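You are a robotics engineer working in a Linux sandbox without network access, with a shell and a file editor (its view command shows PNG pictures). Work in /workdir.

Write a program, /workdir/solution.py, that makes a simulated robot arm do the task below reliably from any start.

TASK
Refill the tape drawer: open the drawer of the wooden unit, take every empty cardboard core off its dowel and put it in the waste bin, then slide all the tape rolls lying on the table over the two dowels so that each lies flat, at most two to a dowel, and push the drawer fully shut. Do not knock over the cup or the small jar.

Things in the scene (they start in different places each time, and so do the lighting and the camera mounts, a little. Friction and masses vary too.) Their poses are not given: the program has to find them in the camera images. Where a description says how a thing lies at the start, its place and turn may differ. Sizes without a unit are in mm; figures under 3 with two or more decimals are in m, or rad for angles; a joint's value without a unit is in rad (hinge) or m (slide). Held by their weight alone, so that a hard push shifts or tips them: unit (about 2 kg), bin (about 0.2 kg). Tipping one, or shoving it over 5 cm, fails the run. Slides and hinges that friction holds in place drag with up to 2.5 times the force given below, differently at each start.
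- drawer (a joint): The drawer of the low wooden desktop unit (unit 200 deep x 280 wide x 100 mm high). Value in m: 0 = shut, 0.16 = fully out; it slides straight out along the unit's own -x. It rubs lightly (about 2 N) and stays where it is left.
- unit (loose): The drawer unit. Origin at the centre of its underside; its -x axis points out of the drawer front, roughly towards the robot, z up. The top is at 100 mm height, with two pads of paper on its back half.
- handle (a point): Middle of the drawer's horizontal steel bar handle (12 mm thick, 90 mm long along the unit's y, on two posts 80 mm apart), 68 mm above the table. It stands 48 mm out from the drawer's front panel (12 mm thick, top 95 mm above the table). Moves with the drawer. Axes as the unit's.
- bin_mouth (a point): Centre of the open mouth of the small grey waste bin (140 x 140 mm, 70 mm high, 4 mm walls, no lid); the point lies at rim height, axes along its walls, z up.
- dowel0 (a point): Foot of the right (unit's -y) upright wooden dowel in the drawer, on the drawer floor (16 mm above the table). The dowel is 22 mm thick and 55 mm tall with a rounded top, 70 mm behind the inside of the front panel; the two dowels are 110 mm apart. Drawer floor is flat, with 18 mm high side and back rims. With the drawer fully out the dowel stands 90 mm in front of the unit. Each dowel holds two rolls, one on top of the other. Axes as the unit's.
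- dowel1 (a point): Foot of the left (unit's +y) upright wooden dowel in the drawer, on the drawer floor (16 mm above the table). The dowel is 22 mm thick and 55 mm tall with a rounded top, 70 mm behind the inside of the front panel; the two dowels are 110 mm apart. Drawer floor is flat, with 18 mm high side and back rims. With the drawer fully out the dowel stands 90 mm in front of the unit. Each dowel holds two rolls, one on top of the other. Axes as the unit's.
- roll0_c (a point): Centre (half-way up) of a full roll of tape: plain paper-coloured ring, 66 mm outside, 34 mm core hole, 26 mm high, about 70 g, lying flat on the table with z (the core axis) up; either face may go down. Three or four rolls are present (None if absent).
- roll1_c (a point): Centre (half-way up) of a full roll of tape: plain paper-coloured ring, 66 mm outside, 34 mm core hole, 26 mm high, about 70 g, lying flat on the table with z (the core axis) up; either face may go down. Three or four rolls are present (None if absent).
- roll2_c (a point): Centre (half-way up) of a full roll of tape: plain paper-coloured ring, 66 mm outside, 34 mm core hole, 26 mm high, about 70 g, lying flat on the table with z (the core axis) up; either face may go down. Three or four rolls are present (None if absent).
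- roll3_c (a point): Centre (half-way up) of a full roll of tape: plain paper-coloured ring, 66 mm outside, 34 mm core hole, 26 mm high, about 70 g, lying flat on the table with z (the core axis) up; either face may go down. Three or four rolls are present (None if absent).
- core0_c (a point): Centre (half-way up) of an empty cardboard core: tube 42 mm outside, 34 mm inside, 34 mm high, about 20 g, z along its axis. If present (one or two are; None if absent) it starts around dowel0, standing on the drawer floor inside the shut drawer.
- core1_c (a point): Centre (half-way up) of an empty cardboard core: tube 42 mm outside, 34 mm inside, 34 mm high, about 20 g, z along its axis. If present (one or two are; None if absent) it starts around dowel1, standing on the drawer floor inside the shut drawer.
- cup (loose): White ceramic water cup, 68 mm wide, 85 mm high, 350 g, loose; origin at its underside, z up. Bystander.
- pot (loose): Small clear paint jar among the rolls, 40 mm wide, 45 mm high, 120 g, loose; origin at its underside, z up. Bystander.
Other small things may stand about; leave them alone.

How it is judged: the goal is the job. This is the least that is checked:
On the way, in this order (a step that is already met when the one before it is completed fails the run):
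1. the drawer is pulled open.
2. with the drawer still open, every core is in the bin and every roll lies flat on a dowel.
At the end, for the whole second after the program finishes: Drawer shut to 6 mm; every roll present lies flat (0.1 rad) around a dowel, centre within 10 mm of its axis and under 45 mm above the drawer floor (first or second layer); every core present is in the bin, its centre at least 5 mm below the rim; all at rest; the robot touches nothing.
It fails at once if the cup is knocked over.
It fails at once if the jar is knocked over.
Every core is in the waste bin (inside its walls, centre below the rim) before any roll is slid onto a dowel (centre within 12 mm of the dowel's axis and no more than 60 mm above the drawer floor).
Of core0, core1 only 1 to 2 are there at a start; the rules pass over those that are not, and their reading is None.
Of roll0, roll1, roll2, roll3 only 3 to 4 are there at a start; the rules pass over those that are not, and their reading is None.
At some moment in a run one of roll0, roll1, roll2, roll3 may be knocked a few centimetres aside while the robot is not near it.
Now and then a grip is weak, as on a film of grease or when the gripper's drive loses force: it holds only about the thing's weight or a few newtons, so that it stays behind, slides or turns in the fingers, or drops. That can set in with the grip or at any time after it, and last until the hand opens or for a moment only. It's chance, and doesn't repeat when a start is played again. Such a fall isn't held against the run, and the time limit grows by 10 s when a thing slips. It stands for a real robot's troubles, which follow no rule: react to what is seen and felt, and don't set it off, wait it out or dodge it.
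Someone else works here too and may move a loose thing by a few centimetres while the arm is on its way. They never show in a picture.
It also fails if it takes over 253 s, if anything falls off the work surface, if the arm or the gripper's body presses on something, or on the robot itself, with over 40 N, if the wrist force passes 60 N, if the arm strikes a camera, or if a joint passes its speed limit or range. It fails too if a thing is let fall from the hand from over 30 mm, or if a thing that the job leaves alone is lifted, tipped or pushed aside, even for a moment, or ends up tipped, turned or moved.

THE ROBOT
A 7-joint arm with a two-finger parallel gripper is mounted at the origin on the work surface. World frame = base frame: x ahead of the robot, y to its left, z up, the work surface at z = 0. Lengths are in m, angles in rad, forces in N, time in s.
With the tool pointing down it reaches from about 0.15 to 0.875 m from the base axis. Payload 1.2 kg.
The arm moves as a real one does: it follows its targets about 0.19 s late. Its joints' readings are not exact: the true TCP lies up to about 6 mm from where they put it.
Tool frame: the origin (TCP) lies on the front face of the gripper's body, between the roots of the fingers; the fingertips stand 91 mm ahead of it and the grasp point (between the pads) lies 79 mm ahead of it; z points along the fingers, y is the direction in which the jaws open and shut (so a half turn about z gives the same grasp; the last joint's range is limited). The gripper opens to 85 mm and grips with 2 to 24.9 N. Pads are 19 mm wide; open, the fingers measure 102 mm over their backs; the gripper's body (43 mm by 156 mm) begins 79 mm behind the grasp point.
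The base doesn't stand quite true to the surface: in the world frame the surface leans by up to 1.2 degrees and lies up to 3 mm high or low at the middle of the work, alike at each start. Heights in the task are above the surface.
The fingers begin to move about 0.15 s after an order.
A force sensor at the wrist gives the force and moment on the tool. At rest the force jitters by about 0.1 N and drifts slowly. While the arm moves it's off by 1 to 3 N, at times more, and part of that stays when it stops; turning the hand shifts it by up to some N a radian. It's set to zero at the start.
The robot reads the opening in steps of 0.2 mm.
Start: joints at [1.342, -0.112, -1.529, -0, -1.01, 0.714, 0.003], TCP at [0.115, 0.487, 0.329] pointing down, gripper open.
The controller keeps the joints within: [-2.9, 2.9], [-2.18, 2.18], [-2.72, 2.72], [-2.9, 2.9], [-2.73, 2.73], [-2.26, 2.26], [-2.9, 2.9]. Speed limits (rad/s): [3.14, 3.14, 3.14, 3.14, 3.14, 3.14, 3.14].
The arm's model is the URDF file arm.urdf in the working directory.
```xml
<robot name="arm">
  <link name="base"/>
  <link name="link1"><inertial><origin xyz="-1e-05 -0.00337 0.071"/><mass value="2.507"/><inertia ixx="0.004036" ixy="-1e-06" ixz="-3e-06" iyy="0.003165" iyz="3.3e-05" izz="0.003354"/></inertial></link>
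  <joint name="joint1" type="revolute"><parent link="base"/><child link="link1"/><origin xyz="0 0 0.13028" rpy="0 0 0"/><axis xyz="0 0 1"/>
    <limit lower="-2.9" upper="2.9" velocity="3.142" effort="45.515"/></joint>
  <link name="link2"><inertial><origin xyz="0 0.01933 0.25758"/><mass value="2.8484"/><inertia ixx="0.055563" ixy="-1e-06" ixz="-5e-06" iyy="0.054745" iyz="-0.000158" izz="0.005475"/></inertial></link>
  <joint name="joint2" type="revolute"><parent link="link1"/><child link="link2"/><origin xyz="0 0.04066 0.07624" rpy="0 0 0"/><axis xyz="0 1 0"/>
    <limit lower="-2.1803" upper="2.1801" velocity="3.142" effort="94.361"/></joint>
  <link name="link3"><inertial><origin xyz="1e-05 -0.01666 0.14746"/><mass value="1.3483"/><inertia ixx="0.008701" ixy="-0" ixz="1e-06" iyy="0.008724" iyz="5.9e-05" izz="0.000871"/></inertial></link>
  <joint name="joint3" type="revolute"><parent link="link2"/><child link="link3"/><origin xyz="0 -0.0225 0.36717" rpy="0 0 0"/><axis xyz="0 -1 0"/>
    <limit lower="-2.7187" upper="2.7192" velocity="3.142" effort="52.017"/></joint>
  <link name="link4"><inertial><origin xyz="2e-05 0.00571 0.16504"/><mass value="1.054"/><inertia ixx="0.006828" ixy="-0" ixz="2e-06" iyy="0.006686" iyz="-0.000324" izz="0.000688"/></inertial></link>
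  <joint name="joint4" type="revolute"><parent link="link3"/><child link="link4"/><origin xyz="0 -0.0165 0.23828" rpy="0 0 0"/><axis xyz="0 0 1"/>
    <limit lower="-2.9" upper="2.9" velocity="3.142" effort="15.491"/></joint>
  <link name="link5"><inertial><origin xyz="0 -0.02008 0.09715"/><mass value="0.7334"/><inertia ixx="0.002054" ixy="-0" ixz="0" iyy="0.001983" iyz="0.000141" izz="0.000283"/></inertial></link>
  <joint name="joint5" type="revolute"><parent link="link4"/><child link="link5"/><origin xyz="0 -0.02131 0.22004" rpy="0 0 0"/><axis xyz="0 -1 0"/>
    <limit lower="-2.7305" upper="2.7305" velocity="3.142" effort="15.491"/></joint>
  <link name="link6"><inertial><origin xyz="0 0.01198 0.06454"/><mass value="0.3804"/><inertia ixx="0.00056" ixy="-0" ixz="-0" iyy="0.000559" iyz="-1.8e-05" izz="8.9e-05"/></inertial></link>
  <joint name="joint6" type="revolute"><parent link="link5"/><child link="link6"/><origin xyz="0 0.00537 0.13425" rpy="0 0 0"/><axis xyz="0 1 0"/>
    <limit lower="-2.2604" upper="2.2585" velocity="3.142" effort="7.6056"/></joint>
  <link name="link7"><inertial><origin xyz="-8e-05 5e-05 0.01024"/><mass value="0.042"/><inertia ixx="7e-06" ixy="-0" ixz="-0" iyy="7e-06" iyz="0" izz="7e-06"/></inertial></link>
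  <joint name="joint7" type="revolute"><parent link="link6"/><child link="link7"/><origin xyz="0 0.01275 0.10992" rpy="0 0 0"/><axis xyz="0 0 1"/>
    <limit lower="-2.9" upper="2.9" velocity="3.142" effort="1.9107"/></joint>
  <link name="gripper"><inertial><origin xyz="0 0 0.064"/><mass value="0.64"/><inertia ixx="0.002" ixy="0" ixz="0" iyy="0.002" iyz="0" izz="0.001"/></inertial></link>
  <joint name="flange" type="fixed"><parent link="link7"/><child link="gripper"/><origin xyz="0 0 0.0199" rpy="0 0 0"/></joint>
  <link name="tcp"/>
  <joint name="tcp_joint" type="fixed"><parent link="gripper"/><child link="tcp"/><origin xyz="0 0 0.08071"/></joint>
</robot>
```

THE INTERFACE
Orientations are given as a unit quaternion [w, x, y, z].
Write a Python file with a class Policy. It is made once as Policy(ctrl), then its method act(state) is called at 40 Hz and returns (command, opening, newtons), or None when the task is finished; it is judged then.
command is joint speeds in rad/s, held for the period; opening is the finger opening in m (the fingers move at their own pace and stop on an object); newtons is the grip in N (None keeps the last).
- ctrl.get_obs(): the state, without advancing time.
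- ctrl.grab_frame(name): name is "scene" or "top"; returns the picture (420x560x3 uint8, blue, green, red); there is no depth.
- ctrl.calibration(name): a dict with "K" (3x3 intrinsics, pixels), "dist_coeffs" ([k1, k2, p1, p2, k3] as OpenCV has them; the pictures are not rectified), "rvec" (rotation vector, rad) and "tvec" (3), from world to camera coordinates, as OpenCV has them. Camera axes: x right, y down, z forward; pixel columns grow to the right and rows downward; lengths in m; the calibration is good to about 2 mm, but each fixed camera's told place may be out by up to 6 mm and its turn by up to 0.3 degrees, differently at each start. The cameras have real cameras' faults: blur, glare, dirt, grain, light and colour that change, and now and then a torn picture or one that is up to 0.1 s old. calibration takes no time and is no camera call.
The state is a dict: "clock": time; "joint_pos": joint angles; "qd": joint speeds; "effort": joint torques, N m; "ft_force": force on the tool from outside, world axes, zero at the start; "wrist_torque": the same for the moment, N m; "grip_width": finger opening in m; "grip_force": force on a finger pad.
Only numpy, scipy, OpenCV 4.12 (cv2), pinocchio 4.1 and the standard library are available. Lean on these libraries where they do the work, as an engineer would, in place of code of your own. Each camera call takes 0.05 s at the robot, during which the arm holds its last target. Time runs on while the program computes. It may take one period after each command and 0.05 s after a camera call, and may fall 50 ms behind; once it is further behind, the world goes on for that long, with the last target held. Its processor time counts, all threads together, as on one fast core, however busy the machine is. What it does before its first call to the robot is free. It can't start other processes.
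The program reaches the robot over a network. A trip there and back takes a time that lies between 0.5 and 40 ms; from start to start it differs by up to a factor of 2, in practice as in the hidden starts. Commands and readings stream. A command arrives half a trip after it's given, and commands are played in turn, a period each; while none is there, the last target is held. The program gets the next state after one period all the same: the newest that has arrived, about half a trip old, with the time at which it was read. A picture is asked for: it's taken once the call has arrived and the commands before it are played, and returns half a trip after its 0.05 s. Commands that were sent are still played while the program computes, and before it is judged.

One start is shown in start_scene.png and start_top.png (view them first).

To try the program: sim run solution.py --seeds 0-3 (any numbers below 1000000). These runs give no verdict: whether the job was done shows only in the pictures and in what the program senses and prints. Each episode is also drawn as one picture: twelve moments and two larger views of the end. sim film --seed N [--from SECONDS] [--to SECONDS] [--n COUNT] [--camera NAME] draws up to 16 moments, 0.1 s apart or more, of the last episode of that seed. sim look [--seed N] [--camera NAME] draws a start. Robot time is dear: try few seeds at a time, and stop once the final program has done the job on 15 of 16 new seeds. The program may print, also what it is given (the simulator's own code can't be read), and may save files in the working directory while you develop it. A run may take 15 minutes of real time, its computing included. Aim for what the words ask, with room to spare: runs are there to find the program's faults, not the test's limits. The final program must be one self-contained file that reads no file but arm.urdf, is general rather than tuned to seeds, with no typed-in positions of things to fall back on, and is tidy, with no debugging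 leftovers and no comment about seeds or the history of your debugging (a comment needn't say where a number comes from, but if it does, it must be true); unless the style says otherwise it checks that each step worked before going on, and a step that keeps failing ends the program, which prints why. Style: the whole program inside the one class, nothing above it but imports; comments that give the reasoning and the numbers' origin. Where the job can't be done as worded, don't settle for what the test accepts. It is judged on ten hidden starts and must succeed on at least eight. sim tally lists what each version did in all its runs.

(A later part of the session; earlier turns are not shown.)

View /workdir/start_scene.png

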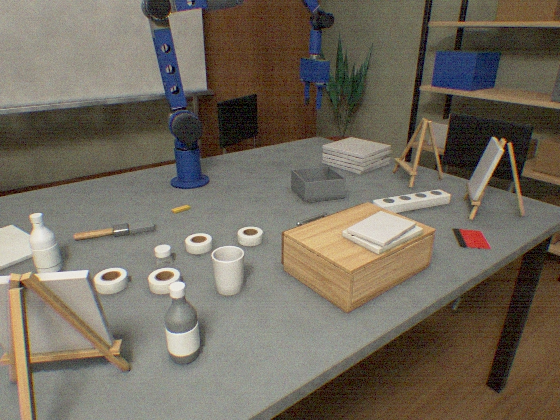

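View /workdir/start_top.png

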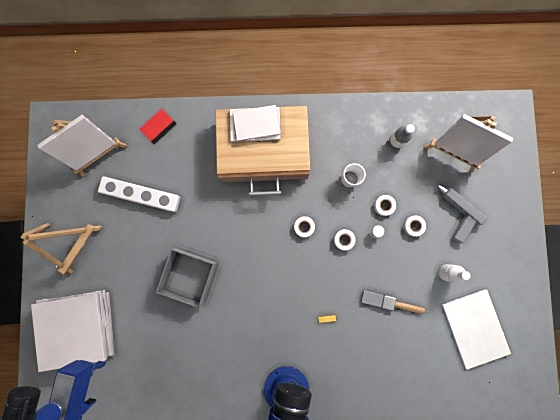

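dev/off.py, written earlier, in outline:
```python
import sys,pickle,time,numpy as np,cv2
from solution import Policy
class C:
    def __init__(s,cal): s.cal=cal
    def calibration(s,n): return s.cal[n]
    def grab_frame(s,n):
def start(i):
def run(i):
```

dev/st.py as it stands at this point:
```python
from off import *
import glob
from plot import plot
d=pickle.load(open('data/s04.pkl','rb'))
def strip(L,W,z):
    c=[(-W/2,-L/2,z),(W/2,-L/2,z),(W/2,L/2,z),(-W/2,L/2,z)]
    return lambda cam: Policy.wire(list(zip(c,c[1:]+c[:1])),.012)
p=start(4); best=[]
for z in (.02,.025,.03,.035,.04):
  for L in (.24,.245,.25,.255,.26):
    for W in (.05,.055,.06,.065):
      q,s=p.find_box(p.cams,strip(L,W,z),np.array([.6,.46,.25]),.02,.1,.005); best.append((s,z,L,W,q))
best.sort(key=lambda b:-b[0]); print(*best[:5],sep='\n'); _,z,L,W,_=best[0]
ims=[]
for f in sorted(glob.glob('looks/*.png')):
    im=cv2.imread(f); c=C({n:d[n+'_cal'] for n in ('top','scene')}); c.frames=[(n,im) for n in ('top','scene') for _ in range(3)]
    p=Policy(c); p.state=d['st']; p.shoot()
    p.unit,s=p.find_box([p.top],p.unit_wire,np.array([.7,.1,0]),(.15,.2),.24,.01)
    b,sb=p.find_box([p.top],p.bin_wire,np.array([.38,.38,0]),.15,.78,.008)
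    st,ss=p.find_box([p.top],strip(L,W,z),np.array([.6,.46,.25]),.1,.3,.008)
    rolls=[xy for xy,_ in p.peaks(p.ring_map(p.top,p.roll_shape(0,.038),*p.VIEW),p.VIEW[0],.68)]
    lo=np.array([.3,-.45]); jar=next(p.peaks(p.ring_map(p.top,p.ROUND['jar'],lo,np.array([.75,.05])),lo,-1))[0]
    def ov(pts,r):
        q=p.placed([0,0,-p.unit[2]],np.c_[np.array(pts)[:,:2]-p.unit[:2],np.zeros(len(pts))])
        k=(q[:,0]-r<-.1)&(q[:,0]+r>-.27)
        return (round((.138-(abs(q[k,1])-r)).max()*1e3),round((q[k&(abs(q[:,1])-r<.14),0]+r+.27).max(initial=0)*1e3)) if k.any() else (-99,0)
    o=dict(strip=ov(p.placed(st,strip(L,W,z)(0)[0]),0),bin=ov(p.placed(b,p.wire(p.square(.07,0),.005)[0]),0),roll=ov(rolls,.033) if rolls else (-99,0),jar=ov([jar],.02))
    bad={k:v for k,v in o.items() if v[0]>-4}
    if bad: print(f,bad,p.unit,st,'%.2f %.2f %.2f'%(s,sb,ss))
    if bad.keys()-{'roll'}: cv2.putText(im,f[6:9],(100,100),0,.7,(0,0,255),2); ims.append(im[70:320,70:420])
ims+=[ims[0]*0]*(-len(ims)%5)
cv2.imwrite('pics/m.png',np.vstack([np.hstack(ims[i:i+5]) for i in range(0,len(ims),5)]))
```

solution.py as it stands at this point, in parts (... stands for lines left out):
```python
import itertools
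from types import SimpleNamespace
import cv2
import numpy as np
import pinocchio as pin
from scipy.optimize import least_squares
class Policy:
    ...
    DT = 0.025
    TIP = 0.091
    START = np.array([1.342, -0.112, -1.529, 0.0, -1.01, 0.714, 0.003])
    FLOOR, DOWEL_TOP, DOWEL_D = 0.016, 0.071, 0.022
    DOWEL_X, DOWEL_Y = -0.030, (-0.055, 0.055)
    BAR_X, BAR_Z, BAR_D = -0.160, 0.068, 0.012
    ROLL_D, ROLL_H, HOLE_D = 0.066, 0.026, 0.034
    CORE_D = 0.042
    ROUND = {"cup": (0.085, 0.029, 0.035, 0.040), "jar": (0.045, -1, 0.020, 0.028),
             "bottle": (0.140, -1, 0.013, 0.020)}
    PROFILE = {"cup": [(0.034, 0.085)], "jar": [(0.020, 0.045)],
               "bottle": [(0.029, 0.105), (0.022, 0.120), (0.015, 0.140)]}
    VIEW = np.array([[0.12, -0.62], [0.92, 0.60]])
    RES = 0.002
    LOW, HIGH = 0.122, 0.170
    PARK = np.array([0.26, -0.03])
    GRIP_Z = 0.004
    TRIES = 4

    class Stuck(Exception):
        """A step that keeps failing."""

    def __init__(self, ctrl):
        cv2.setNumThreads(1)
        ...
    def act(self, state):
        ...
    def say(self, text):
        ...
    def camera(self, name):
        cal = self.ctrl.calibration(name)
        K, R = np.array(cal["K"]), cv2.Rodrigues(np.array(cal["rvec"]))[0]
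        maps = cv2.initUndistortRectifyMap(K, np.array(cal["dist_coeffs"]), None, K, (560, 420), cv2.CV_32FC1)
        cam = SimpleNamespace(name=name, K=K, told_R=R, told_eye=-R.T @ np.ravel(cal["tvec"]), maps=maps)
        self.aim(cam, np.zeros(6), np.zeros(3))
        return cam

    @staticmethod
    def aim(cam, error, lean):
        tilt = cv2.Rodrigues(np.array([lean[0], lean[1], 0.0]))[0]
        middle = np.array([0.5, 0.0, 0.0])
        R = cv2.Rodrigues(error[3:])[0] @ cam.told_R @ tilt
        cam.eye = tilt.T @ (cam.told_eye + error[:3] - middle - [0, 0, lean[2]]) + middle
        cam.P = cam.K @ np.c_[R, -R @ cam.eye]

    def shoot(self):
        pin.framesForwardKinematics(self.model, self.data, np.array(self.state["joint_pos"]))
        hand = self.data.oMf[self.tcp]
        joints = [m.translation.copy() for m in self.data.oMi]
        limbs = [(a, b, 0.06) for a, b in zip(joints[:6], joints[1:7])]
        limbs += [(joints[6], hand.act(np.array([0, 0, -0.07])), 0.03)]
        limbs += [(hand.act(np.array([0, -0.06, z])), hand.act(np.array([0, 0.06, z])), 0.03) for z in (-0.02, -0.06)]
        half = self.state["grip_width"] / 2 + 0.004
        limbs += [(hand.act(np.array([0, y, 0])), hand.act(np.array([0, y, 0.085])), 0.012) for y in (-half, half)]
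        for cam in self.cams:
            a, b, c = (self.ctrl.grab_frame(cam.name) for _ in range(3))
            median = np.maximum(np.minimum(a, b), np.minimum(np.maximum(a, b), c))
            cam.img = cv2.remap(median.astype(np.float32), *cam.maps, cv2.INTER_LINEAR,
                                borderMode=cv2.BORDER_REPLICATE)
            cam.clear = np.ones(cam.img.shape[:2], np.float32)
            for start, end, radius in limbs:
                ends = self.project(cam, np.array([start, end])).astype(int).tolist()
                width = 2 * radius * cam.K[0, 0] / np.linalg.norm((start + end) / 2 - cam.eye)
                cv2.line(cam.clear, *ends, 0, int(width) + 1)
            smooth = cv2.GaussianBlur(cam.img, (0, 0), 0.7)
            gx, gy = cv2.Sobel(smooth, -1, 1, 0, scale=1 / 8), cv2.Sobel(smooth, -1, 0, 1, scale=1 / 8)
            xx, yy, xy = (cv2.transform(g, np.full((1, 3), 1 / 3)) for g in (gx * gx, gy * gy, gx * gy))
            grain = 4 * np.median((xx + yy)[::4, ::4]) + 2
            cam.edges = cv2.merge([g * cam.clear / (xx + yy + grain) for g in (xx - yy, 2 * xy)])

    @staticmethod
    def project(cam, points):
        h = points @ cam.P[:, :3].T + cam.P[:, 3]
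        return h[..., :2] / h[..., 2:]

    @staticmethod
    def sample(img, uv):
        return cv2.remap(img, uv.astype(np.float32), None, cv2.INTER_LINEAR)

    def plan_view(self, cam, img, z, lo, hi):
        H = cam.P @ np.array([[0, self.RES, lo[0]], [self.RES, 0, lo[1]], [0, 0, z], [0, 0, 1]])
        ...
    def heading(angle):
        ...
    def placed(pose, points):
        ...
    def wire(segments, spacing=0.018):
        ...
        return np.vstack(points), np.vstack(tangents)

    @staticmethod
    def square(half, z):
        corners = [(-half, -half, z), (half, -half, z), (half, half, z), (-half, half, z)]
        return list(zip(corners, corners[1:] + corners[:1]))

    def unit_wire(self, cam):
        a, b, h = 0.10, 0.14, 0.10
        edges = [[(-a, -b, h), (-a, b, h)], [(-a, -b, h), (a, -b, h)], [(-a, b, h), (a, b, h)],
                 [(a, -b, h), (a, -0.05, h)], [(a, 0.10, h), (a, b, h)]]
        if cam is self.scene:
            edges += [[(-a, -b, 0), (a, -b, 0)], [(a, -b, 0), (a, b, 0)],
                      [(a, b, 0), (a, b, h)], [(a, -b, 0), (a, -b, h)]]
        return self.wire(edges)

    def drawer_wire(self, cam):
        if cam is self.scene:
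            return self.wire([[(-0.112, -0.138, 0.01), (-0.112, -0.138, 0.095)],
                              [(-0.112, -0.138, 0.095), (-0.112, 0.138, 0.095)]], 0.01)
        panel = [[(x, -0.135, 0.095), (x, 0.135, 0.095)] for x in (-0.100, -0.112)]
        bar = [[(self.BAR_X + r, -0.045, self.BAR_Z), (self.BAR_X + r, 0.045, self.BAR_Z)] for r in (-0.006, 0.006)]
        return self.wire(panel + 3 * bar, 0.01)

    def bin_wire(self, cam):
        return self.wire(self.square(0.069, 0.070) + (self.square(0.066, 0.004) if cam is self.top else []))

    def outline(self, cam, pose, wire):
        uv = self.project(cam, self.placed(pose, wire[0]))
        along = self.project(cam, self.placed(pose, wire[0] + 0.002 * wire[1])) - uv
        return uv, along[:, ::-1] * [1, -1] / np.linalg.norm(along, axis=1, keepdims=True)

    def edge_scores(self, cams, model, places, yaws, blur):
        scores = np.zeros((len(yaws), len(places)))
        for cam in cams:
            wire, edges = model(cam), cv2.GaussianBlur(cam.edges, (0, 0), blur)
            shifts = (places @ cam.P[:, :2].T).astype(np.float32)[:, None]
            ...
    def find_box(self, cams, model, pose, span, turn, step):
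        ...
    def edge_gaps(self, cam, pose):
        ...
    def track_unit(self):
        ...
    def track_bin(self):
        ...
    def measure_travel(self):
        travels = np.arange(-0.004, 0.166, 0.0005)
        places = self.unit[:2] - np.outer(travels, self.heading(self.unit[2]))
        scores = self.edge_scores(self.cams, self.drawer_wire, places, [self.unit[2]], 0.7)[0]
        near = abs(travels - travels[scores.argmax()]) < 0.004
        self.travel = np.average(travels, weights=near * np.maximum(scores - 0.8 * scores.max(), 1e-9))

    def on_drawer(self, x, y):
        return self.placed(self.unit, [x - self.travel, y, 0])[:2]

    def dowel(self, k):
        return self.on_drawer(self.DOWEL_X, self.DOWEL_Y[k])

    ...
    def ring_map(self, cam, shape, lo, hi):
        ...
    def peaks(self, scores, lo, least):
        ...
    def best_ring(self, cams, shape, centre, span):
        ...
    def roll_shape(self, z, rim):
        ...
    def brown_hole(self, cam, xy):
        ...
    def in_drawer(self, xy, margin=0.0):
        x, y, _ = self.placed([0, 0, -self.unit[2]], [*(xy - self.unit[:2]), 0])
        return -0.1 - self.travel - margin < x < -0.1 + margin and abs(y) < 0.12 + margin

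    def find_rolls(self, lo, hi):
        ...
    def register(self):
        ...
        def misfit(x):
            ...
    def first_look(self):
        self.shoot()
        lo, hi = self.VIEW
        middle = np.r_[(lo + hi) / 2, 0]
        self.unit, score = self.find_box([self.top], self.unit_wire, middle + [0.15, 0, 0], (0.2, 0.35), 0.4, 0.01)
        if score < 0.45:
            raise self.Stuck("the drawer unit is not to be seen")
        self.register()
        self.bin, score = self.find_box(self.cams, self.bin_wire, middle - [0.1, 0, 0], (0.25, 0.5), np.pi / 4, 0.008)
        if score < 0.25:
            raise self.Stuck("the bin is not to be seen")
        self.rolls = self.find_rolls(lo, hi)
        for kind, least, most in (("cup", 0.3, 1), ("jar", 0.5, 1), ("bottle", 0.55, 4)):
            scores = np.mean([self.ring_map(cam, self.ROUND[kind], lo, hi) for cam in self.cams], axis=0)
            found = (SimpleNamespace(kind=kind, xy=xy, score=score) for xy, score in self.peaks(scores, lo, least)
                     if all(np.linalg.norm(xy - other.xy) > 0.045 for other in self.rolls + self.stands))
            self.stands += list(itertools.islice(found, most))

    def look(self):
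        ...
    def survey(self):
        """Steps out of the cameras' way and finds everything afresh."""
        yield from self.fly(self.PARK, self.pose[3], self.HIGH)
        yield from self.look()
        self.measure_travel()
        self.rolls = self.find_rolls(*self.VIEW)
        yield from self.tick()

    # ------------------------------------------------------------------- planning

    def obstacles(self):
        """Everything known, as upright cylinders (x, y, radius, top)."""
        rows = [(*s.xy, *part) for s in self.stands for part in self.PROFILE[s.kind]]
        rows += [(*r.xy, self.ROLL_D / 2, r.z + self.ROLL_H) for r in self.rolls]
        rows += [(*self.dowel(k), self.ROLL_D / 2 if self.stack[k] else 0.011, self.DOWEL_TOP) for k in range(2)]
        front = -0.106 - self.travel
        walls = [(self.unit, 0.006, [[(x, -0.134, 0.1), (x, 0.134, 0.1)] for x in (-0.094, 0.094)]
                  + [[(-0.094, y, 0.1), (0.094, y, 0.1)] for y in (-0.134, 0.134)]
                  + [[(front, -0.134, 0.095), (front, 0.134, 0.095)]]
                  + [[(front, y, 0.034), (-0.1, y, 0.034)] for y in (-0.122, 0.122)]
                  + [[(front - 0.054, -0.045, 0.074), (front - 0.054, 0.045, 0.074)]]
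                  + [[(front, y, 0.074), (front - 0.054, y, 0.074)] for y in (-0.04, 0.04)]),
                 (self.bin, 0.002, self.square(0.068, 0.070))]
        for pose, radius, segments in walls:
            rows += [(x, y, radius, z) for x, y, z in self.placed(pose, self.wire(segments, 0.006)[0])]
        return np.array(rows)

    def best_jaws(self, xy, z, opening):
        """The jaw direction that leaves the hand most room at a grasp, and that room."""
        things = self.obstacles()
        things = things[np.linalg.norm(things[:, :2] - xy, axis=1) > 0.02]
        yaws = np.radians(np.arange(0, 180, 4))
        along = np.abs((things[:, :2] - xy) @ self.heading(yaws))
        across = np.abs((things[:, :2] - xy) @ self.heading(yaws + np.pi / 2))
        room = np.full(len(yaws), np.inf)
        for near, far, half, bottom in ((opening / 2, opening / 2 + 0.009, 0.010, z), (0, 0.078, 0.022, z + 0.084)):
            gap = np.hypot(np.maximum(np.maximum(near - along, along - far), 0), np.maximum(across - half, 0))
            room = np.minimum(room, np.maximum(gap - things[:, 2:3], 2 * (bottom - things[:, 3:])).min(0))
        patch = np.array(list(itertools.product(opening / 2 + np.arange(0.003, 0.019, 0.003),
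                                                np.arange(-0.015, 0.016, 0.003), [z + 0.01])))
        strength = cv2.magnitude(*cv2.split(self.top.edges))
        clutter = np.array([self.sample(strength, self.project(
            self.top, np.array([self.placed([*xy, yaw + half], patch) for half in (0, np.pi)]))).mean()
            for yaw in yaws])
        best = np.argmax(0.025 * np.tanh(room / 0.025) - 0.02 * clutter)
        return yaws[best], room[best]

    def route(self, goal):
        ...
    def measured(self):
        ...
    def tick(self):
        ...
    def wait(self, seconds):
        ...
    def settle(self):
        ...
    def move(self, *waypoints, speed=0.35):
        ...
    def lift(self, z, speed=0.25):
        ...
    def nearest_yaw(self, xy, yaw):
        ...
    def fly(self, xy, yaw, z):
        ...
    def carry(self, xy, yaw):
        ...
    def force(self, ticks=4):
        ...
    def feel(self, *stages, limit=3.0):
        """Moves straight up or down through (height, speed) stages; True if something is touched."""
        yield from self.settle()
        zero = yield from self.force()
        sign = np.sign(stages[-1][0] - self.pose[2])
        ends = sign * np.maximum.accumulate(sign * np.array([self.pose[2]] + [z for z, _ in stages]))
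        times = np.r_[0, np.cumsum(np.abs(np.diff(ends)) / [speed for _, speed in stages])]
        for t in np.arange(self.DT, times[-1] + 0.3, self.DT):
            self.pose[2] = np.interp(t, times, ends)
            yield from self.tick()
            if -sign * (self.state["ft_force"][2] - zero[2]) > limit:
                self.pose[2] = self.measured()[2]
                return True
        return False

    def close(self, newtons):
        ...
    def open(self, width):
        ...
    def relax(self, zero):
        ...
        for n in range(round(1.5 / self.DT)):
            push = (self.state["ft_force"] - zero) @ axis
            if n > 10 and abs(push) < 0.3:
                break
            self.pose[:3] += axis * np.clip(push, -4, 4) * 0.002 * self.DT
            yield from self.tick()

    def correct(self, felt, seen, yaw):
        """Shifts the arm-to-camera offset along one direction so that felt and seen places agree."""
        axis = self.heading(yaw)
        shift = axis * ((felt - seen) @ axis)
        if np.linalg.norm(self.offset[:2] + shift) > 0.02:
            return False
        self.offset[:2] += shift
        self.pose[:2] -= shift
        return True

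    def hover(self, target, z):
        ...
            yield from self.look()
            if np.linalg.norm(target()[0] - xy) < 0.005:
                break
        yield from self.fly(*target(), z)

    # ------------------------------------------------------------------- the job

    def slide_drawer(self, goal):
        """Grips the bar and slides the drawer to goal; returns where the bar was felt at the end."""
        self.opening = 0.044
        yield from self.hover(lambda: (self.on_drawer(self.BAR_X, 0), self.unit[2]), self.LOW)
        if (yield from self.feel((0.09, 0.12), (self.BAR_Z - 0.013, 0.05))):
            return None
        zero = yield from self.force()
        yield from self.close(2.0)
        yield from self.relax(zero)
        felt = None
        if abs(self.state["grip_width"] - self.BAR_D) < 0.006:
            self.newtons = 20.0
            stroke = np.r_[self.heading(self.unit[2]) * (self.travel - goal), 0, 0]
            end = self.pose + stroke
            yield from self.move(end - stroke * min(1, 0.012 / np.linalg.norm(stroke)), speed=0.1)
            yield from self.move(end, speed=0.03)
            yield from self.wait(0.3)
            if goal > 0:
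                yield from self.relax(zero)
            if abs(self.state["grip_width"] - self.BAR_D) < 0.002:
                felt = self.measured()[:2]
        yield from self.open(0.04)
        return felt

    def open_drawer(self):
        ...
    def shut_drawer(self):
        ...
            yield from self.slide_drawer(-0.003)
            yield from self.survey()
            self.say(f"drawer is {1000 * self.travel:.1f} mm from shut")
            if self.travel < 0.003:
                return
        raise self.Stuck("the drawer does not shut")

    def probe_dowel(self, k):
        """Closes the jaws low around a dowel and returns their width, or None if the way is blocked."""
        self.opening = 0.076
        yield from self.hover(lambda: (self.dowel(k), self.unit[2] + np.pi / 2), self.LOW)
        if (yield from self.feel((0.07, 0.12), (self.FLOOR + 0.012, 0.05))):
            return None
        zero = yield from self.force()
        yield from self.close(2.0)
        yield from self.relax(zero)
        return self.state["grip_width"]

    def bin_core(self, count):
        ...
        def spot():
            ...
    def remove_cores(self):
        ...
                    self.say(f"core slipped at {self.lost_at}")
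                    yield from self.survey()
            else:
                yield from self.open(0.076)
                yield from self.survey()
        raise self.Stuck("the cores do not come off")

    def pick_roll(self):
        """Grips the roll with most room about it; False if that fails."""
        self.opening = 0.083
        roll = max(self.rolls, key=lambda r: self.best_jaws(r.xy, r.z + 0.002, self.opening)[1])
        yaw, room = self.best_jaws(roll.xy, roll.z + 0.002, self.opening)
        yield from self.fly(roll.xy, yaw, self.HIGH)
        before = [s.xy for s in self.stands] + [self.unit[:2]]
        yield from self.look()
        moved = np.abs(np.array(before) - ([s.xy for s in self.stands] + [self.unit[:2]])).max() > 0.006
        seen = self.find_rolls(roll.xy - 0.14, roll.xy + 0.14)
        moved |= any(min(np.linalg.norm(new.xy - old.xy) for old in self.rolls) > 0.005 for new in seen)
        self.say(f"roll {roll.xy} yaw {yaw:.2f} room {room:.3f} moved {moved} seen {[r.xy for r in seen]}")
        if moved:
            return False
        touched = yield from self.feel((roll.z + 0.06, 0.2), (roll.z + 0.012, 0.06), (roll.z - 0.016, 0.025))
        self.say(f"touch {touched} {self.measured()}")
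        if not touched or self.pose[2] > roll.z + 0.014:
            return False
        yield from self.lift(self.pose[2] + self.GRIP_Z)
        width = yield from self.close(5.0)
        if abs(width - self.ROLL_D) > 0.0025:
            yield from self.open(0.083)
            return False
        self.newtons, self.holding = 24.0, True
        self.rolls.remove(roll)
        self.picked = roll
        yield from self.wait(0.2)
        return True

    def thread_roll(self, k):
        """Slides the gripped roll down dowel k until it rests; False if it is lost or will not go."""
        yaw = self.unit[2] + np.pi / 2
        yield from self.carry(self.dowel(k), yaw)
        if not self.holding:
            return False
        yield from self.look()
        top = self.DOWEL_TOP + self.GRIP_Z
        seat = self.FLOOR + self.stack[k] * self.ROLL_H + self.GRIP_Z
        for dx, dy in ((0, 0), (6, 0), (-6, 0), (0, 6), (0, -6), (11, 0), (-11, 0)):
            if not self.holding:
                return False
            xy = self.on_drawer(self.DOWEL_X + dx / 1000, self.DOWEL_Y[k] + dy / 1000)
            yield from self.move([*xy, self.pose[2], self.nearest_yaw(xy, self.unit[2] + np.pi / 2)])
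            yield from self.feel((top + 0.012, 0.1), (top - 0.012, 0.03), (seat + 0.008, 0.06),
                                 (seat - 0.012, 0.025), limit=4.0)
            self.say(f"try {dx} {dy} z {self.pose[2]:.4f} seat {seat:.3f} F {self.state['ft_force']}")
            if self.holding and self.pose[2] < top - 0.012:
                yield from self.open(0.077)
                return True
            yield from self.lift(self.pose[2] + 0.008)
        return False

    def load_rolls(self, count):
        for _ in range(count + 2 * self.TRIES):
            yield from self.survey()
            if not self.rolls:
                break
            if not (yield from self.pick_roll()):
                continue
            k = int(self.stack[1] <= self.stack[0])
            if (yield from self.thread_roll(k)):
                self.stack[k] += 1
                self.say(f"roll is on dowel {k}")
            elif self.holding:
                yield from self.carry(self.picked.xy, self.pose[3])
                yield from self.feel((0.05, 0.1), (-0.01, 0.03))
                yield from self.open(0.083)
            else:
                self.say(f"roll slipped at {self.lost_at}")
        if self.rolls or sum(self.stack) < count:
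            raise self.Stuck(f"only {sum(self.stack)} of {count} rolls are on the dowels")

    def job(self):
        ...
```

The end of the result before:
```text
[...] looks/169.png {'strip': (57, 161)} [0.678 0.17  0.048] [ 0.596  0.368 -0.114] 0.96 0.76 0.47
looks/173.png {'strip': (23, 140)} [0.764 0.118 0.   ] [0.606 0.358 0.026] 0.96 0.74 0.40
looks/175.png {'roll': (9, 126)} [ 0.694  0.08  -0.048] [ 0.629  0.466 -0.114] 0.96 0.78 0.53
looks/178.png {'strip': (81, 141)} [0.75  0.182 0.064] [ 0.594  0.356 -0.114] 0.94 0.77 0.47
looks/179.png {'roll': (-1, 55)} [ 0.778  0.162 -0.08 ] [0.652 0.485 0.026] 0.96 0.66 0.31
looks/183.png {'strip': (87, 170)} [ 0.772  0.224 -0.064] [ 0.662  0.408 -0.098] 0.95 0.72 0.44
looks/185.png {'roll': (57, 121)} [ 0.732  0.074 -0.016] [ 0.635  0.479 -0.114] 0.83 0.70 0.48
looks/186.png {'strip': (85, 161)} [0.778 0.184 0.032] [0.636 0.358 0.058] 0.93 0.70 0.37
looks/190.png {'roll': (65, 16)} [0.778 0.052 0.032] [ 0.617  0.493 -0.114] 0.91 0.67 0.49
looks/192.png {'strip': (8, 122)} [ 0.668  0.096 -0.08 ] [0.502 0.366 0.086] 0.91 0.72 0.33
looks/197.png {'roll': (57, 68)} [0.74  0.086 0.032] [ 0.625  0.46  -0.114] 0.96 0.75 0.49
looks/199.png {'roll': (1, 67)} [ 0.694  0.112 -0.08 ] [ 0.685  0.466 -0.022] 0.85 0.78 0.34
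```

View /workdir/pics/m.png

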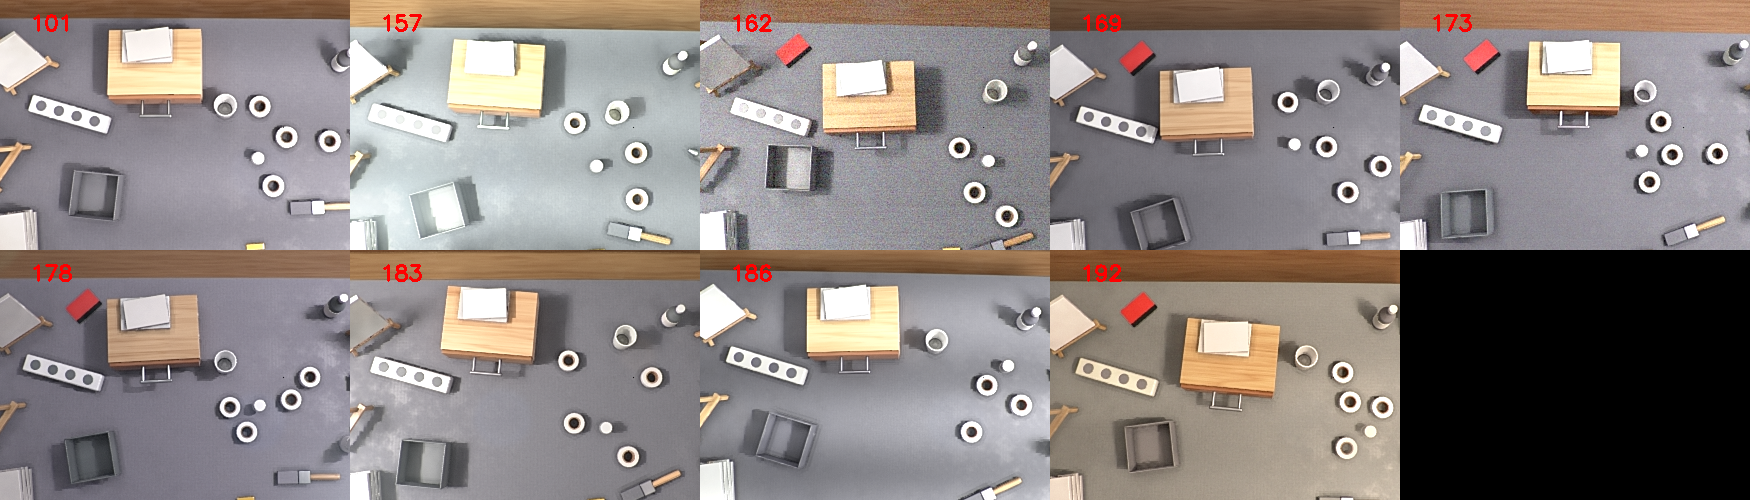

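```bash
cd /workdir; sed -i 's/\[.6,.46,.25\]/[.6,.46,-.25]/g; s/(.24,.245,.25,.255,.26)/(.24,.245,.25,.255,.26,.265)/; s/,.02,.1,.005)/,.03,.1,.005)/' dev/st.py; sed -i "s/    if bad: print/    if bad.keys()-{'roll'} or ss<.6: print/" dev/st.py; python3 dev/st.py
```

View /workdir/pics/m.png

```text
(np.float64(0.7759265601634979), 0.035, 0.255, 0.05, array([ 0.617,  0.458, -0.28 ]))
(np.float64(0.7722004354000092), 0.035, 0.26, 0.05, array([ 0.615,  0.455, -0.28 ]))
(np.float64(0.7700158059597015), 0.035, 0.25, 0.05, array([ 0.617,  0.458, -0.28 ]))
(np.float64(0.7646539807319641), 0.035, 0.265, 0.05, array([ 0.615,  0.453, -0.28 ]))
(np.float64(0.7620852887630463), 0.035, 0.265, 0.055, array([ 0.615,  0.455, -0.28 ]))
looks/172.png {'strip': (10, 118)} [0.756 0.202 0.   ] [ 0.608  0.458 -0.234] 0.79 0.64 0.88
looks/183.png {'strip': (15, 96)} [ 0.772  0.224 -0.064] [ 0.612  0.487 -0.25 ] 0.95 0.72 0.95
```

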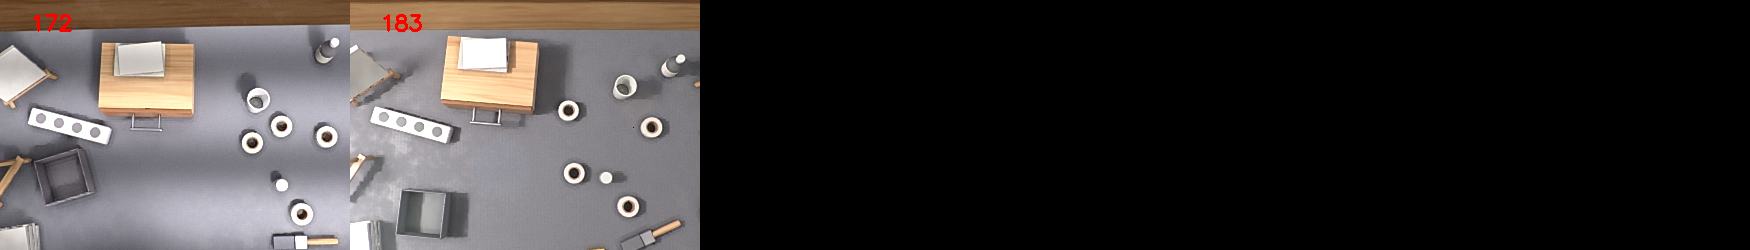

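```bash
cd /workdir; python3 - <<'E'
s=open('solution.py').read()
def rep(a,b,new):
    global s
    i=s.index(a); j=s.index(b,i); s=s[:i]+new+s[j:]
def sub(a,b):
    global s
    assert s.count(a)==1,(a,s.count(a)); s=s.replace(a,b)
rep("    @staticmethod\n    def square","    def unit_wire",'''    @staticmethod
    def rectangle(a, b, z):
        corners = [(-a, -b, z), (a, -b, z), (a, b, z), (-a, b, z)]
        return list(zip(corners, corners[1:] + corners[:1]))

''')
rep("    def bin_wire","    def outline",'''    def bin_wire(self, cam):
        floor = self.rectangle(0.066, 0.066, 0.004) if cam is self.top else []
        return self.wire(self.rectangle(0.069, 0.069, 0.070) + floor)

    def strip_wire(self, _):
        return self.wire(self.rectangle(*self.STRIP))

''')
sub("    RES = 0.002\n","    RES = 0.002\n    STRIP = (0.026, 0.128, 0.035)\n    OPEN = 0.157\n    PIVOT = 0.06\n")
sub("    def on_drawer(",'''    def relative(self, pose, xy):
        """Plan points in the frame of a pose."""
        return (np.asarray(xy) - pose[:2]) @ self.heading(pose[2] + np.array([0, np.pi / 2]))

    def on_drawer(''')
sub("        x, y, _ = self.placed([0, 0, -self.unit[2]], [*(xy - self.unit[:2]), 0])\n","        x, y = self.relative(self.unit, xy)\n")
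sub('''        self.rolls = self.find_rolls(lo, hi)
''','''        beside = [self.find_box([self.top], self.strip_wire, self.placed(self.unit, [-0.15, y, self.unit[2]]),
                                0.16, 0.7, 0.008) for y in (-0.3, 0.3)]
        self.strips = [pose for pose, score in beside if score > 0.6]
        self.rolls = self.find_rolls(lo, hi)
''')
rep("    def obstacles","    def best_jaws",'''    def fence(self, pose, radius, segments):
        return [(x, y, radius, z) for x, y, z in self.placed(pose, self.wire(segments, 0.006)[0])]

    def bystanders(self):
        """What the drawer must not run into, as upright cylinders (x, y, radius, top)."""
        rows = [(*s.xy, *part) for s in self.stands for part in self.PROFILE[s.kind]]
        rows += self.fence(self.bin, 0.002, self.rectangle(0.068, 0.068, 0.070))
        for strip in self.strips:
            rows += self.fence(strip, 0.002, self.rectangle(*self.STRIP))
        return np.array(rows)

    def obstacles(self):
        """Everything known, as upright cylinders (x, y, radius, top)."""
        rows = [(*r.xy, self.ROLL_D / 2, r.z + self.ROLL_H) for r in self.rolls]
        rows += [(*self.dowel(k), self.ROLL_D / 2 if self.stack[k] else 0.011, self.DOWEL_TOP) for k in range(2)]
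        panel, bar = -0.106 - self.travel, self.BAR_X - self.travel
        rows += self.fence(self.unit, 0.006, self.rectangle(0.094, 0.134, 0.1)
                           + [[(panel, -0.134, 0.095), (panel, 0.134, 0.095)]]
                           + [[(panel, y, 0.034), (-0.1, y, 0.034)] for y in (-0.122, 0.122)]
                           + [[(bar, -0.045, 0.074), (bar, 0.045, 0.074)]]
                           + [[(panel, y, 0.074), (bar, y, 0.074)] for y in (-0.04, 0.04)])
        return np.vstack([self.bystanders(), rows])

    def sweep_gap(self, unit, xy):
        """Distance of plan points from the ground that the unit, its open drawer and the hand on the bar cover."""
        x, y = self.relative(unit, xy).T
        gaps = []
        for front, half in ((-0.112 - self.OPEN, 0.14), (self.BAR_X - self.OPEN - 0.035, 0.045)):
            dx, dy = np.maximum(front - x, x - 0.1), abs(y) - half
            gaps.append(np.hypot(np.maximum(dx, 0), np.maximum(dy, 0)) + np.minimum(np.maximum(dx, dy), 0))
        return np.minimum(*gaps)

    def turned_unit(self, angle):
        pivot = self.unit[:2] + self.PIVOT * self.heading(self.unit[2])
        return np.r_[pivot - self.PIVOT * self.heading(self.unit[2] + angle), self.unit[2] + angle]

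    def needed_turn(self):
        """The least turn of the unit that lets the drawer out past the bystanders."""
        things = self.bystanders()
        angles = np.array(sorted(np.arange(-20, 21) / 100, key=abs))
        gaps = np.array([(self.sweep_gap(self.turned_unit(a), things[:, :2]) - things[:, 2]).min() for a in angles])
        return 0.0 if gaps[0] > 0.002 else angles[np.argmax(np.minimum(gaps, 0.008))]

    def free_spot(self):
        """The nearest bare piece of table on which a roll is in nothing's way and can be gripped again."""
        spots = np.array(list(itertools.product(np.arange(0.32, 0.68, 0.015), np.arange(-0.36, 0.36, 0.015))))
        things = self.obstacles()
        room = (np.linalg.norm(spots[:, None] - things[:, :2], axis=2) - things[:, 2]).min(1)
        room = np.minimum(room, self.sweep_gap(self.unit, spots))
        disc = np.concatenate([r * self.heading(np.linspace(0, 2 * np.pi, 30)).T for r in np.arange(0.01, 0.07, 0.01)])
        ground = (spots[:, None] + disc) @ np.eye(2, 3)
        clutter = sum(self.sample(cam.busy, self.project(cam, ground)).mean(1) for cam in self.cams)
        cost = np.linalg.norm(spots - self.pose[:2], axis=1) + clutter + 10 * np.maximum(0.075 - room, 0)
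        return spots[cost.argmin()]

''')
sub('''for g in (xx - yy, 2 * xy)])
''','''for g in (xx - yy, 2 * xy)])
            cam.busy = np.where(cam.clear > 0, (xx + yy) / (xx + yy + 3 * grain), cam.busy).astype(np.float32)
''')
sub("maps=maps)","maps=maps, busy=0.5)")
sub("        strength = cv2.magnitude(*cv2.split(self.top.edges))\n","")
sub("self.sample(strength,","self.sample(self.top.busy,")
sub('''        self.measure_travel()
''','''        self.measure_travel()
        self.track_bin()
''')
rep("    def slide_drawer","    def probe_dowel",'''    def take_bar(self):
        """Closes the jaws lightly on the handle's bar; False if it is not there."""
        self.opening = 0.044
        yield from self.hover(lambda: (self.on_drawer(self.BAR_X, 0), self.unit[2]), self.LOW)
        if (yield from self.feel((0.09, 0.12), (self.BAR_Z - 0.011, 0.05))):
            return False
        self.zero = yield from self.force()
        if abs((yield from self.pinch()) - self.BAR_D) < 0.004:
            return True
        yield from self.open(0.04)
        return False

    def slide_drawer(self, goal):
        """Slides the held drawer to goal and lets go; returns where the bar was felt at the end."""
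        self.opening, self.newtons = self.BAR_D + 0.003, 24.0
        yield from self.wait(0.3)
        way = self.travel - goal
        axis = np.sign(way) * self.heading(self.unit[2])
        length = abs(way) + 0.0015
        start = self.pose.copy()
        for done in np.arange(0, length, 0.055 * self.DT):
            self.pose = start + np.r_[done * axis, -0.06 * done, 0]
            yield from self.tick()
            if -(self.state["ft_force"] - self.zero)[:2] @ axis > 9.0:
                self.pose[:2] = self.measured()[:2]
                self.say("drawer blocked")
                break
        yield from self.wait(0.5)
        felt = None
        if goal > 0 and abs((yield from self.pinch()) - self.BAR_D) < 0.002:
            felt = self.measured()[:2]
        yield from self.open(0.04)
        return felt

    def turn_unit(self, angle):
        """Drags the held bar sideways along the arc on which the unit turns by itself."""
        self.newtons = 15.0
        bar = [self.BAR_X - self.travel, 0, 0]
        arc = [self.pose + np.r_[self.placed(self.turned_unit(a), bar) - self.placed(self.unit, bar), a]
               for a in np.linspace(0, angle, 5)[1:]]
        yield from self.move(*arc, speed=0.025)
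        yield from self.wait(0.5)
        yield from self.open(0.04)

    def open_drawer(self):
        origin = self.unit[:2]
        for _ in range(3 * self.TRIES):
            angle = self.needed_turn() if self.travel < 0.02 else 0.0
            in_way = [r for r in self.rolls if self.sweep_gap(self.turned_unit(angle), r.xy) < self.ROLL_D / 2 + 0.006]
            felt = None
            if in_way and self.travel < 0.02:
                self.say("moving a roll out of the drawer's way")
                if (yield from self.pick_roll(in_way)):
                    yield from self.put_down()
            elif not (yield from self.take_bar()):
                self.say("missed the handle")
            elif angle:
                self.say(f"turning the unit by {angle:.2f} rad, so that the drawer clears what stands in its way")
                yield from self.turn_unit(angle)
            else:
                felt = yield from self.slide_drawer(self.OPEN)
            yield from self.survey()
            self.say(f"drawer is {1000 * self.travel:.0f} mm open, unit {self.unit} moved {self.unit[:2] - origin}")
            if (self.travel > 0.148 and felt is not None
                    and self.correct(felt, self.on_drawer(self.BAR_X, 0), self.unit[2])):
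                return
        raise self.Stuck("the drawer does not open")

    def shut_drawer(self):
        for _ in range(self.TRIES):
            if (yield from self.take_bar()):
                yield from self.slide_drawer(-0.004)
            yield from self.survey()
            self.say(f"drawer is {1000 * self.travel:.1f} mm from shut, unit {self.unit}")
            if self.travel < 0.002:
                return
        raise self.Stuck("the drawer does not shut")

''')
sub('''        zero = yield from self.force()
        yield from self.close(2.0)
        yield from self.relax(zero)
        return self.state["grip_width"]
''','''        self.zero = yield from self.force()
        return (yield from self.pinch())
''')
rep("    def relax","    def correct",'''    def pinch(self):
        """Closes lightly, gives way along the jaws until the hand is centred on the thing; returns the width."""
        yield from self.close(2.0)
        axis = np.r_[self.heading(self.pose[3]), 0]
        self.pose[:3] += axis * ((self.measured() - self.pose[:3]) @ axis)
        yield from self.wait(0.25)
        for n in range(round(2.0 / self.DT)):
            push = (self.state["ft_force"] - self.zero) @ axis
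            if n > 10 and abs(push) < 0.4:
                break
            self.pose[:3] += axis * np.clip(push, -4, 4) * 0.0025 * self.DT
            yield from self.tick()
        self.pose[:3] += axis * ((self.measured() - self.pose[:3]) @ axis) / 2
        return self.state["grip_width"]

''')
rep("    def pick_roll","    def thread_roll",'''    def straddle(self, ground, height):
        """Lowers the open jaws around a thing until they touch the ground; False if they cannot get there."""
        for _ in range(3):
            zero = np.array(self.state["wrist_torque"])
            touched = yield from self.feel((ground + height + 0.03, 0.2), (ground + 0.012, 0.05),
                                           (ground - 0.016, 0.025))
            self.say(f"touch {touched} {self.measured()}")
            if not touched or self.pose[2] < ground + 0.014:
                return touched
            if self.pose[2] > ground + height + 0.012:
                return False
            jaws = self.heading(self.pose[3])
            side = np.sign((self.state["wrist_torque"] - zero)[:2] @ [jaws[1], -jaws[0]])
            yield from self.lift(self.pose[2] + 0.012)
            yield from self.move(self.pose + np.r_[0.006 * side * jaws, 0, 0])
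            yield from self.settle()
        return False

    def pick_roll(self, rolls):
        """Grips the one of the rolls with most room about it; False if that fails."""
        self.opening = 0.085
        roll = max(rolls, key=lambda r: self.best_jaws(r.xy, r.z + 0.002, self.opening)[1])
        yaw, room = self.best_jaws(roll.xy, roll.z + 0.002, self.opening)
        yield from self.fly(roll.xy, yaw, self.HIGH)
        before = [s.xy for s in self.stands] + [self.unit[:2]]
        yield from self.look()
        moved = np.abs(np.array(before) - ([s.xy for s in self.stands] + [self.unit[:2]])).max() > 0.006
        seen = self.find_rolls(roll.xy - 0.14, roll.xy + 0.14)
        moved |= any(min(np.linalg.norm(new.xy - old.xy) for old in self.rolls) > 0.005 for new in seen)
        self.say(f"roll {roll.xy} yaw {yaw:.2f} room {room:.3f} moved {moved} seen {[r.xy for r in seen]}")
        if moved or not (yield from self.straddle(roll.z, self.ROLL_H)):
            return False
        yield from self.lift(self.pose[2] + self.GRIP_Z)
        width = yield from self.close(5.0)
        if abs(width - self.ROLL_D) > 0.0025:
            self.say(f"width {width}")
            yield from self.open(0.085)
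            return False
        self.newtons, self.holding = 24.0, True
        self.rolls.remove(roll)
        yield from self.wait(0.2)
        return True

    def put_down(self):
        """Lays the gripped roll on a bare piece of table."""
        yield from self.carry(self.free_spot(), self.pose[3])
        if self.holding:
            yield from self.feel((0.05, 0.1), (0.015, 0.05), (-0.015, 0.025))
            yield from self.open(0.085)

''')
sub("self.pick_roll()","self.pick_roll(self.rolls)")
sub('''                yield from self.carry(self.picked.xy, self.pose[3])
                yield from self.feel((0.05, 0.1), (-0.01, 0.03))
                yield from self.open(0.083)
''','''                yield from self.put_down()
''')
sub("(seat - 0.012, 0.025)","(seat - 0.018, 0.025)")
open('solution.py','w').write(s)
s=open('dev/wrap.txt').read()
sub("        s.shots.append(dict(st=s.state,frames=s.rec.frames,","        F=[f for _,f in s.rec.frames]; med=lambda a,b,c: np.maximum(np.minimum(a,b),np.minimum(np.maximum(a,b),c))\n        s.shots.append(dict(st=s.state,frames=[('top',med(*F[:3]))]*3+[('scene',med(*F[3:]))]*3,")
sub("pickle.dump((s.log,s.shots,","pickle.dump((s.log,s.shots[:1]+s.shots[1:][-40:],")
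open('dev/wrap.txt','w').write(s)
E
python3 - <<'E'
import sys; sys.path.insert(0,'dev')
from off import *
for i in range(24):
    p=start(i); a=p.needed_turn(); w=[r for r in p.rolls if p.sweep_gap(p.turned_unit(a), r.xy)<.039]
    if w: p.pose[:2]=w[0].xy; p.rolls.remove(w[0])
    print(i,p.strips,a,[r.xy for r in w],p.free_spot() if w else '')
E
```

```text
Traceback (most recent call last):
  File "<stdin>", line 5, in <module>
ValueError: The truth value of an array with more than one element is ambiguous. Use a.any() or a.all()
```

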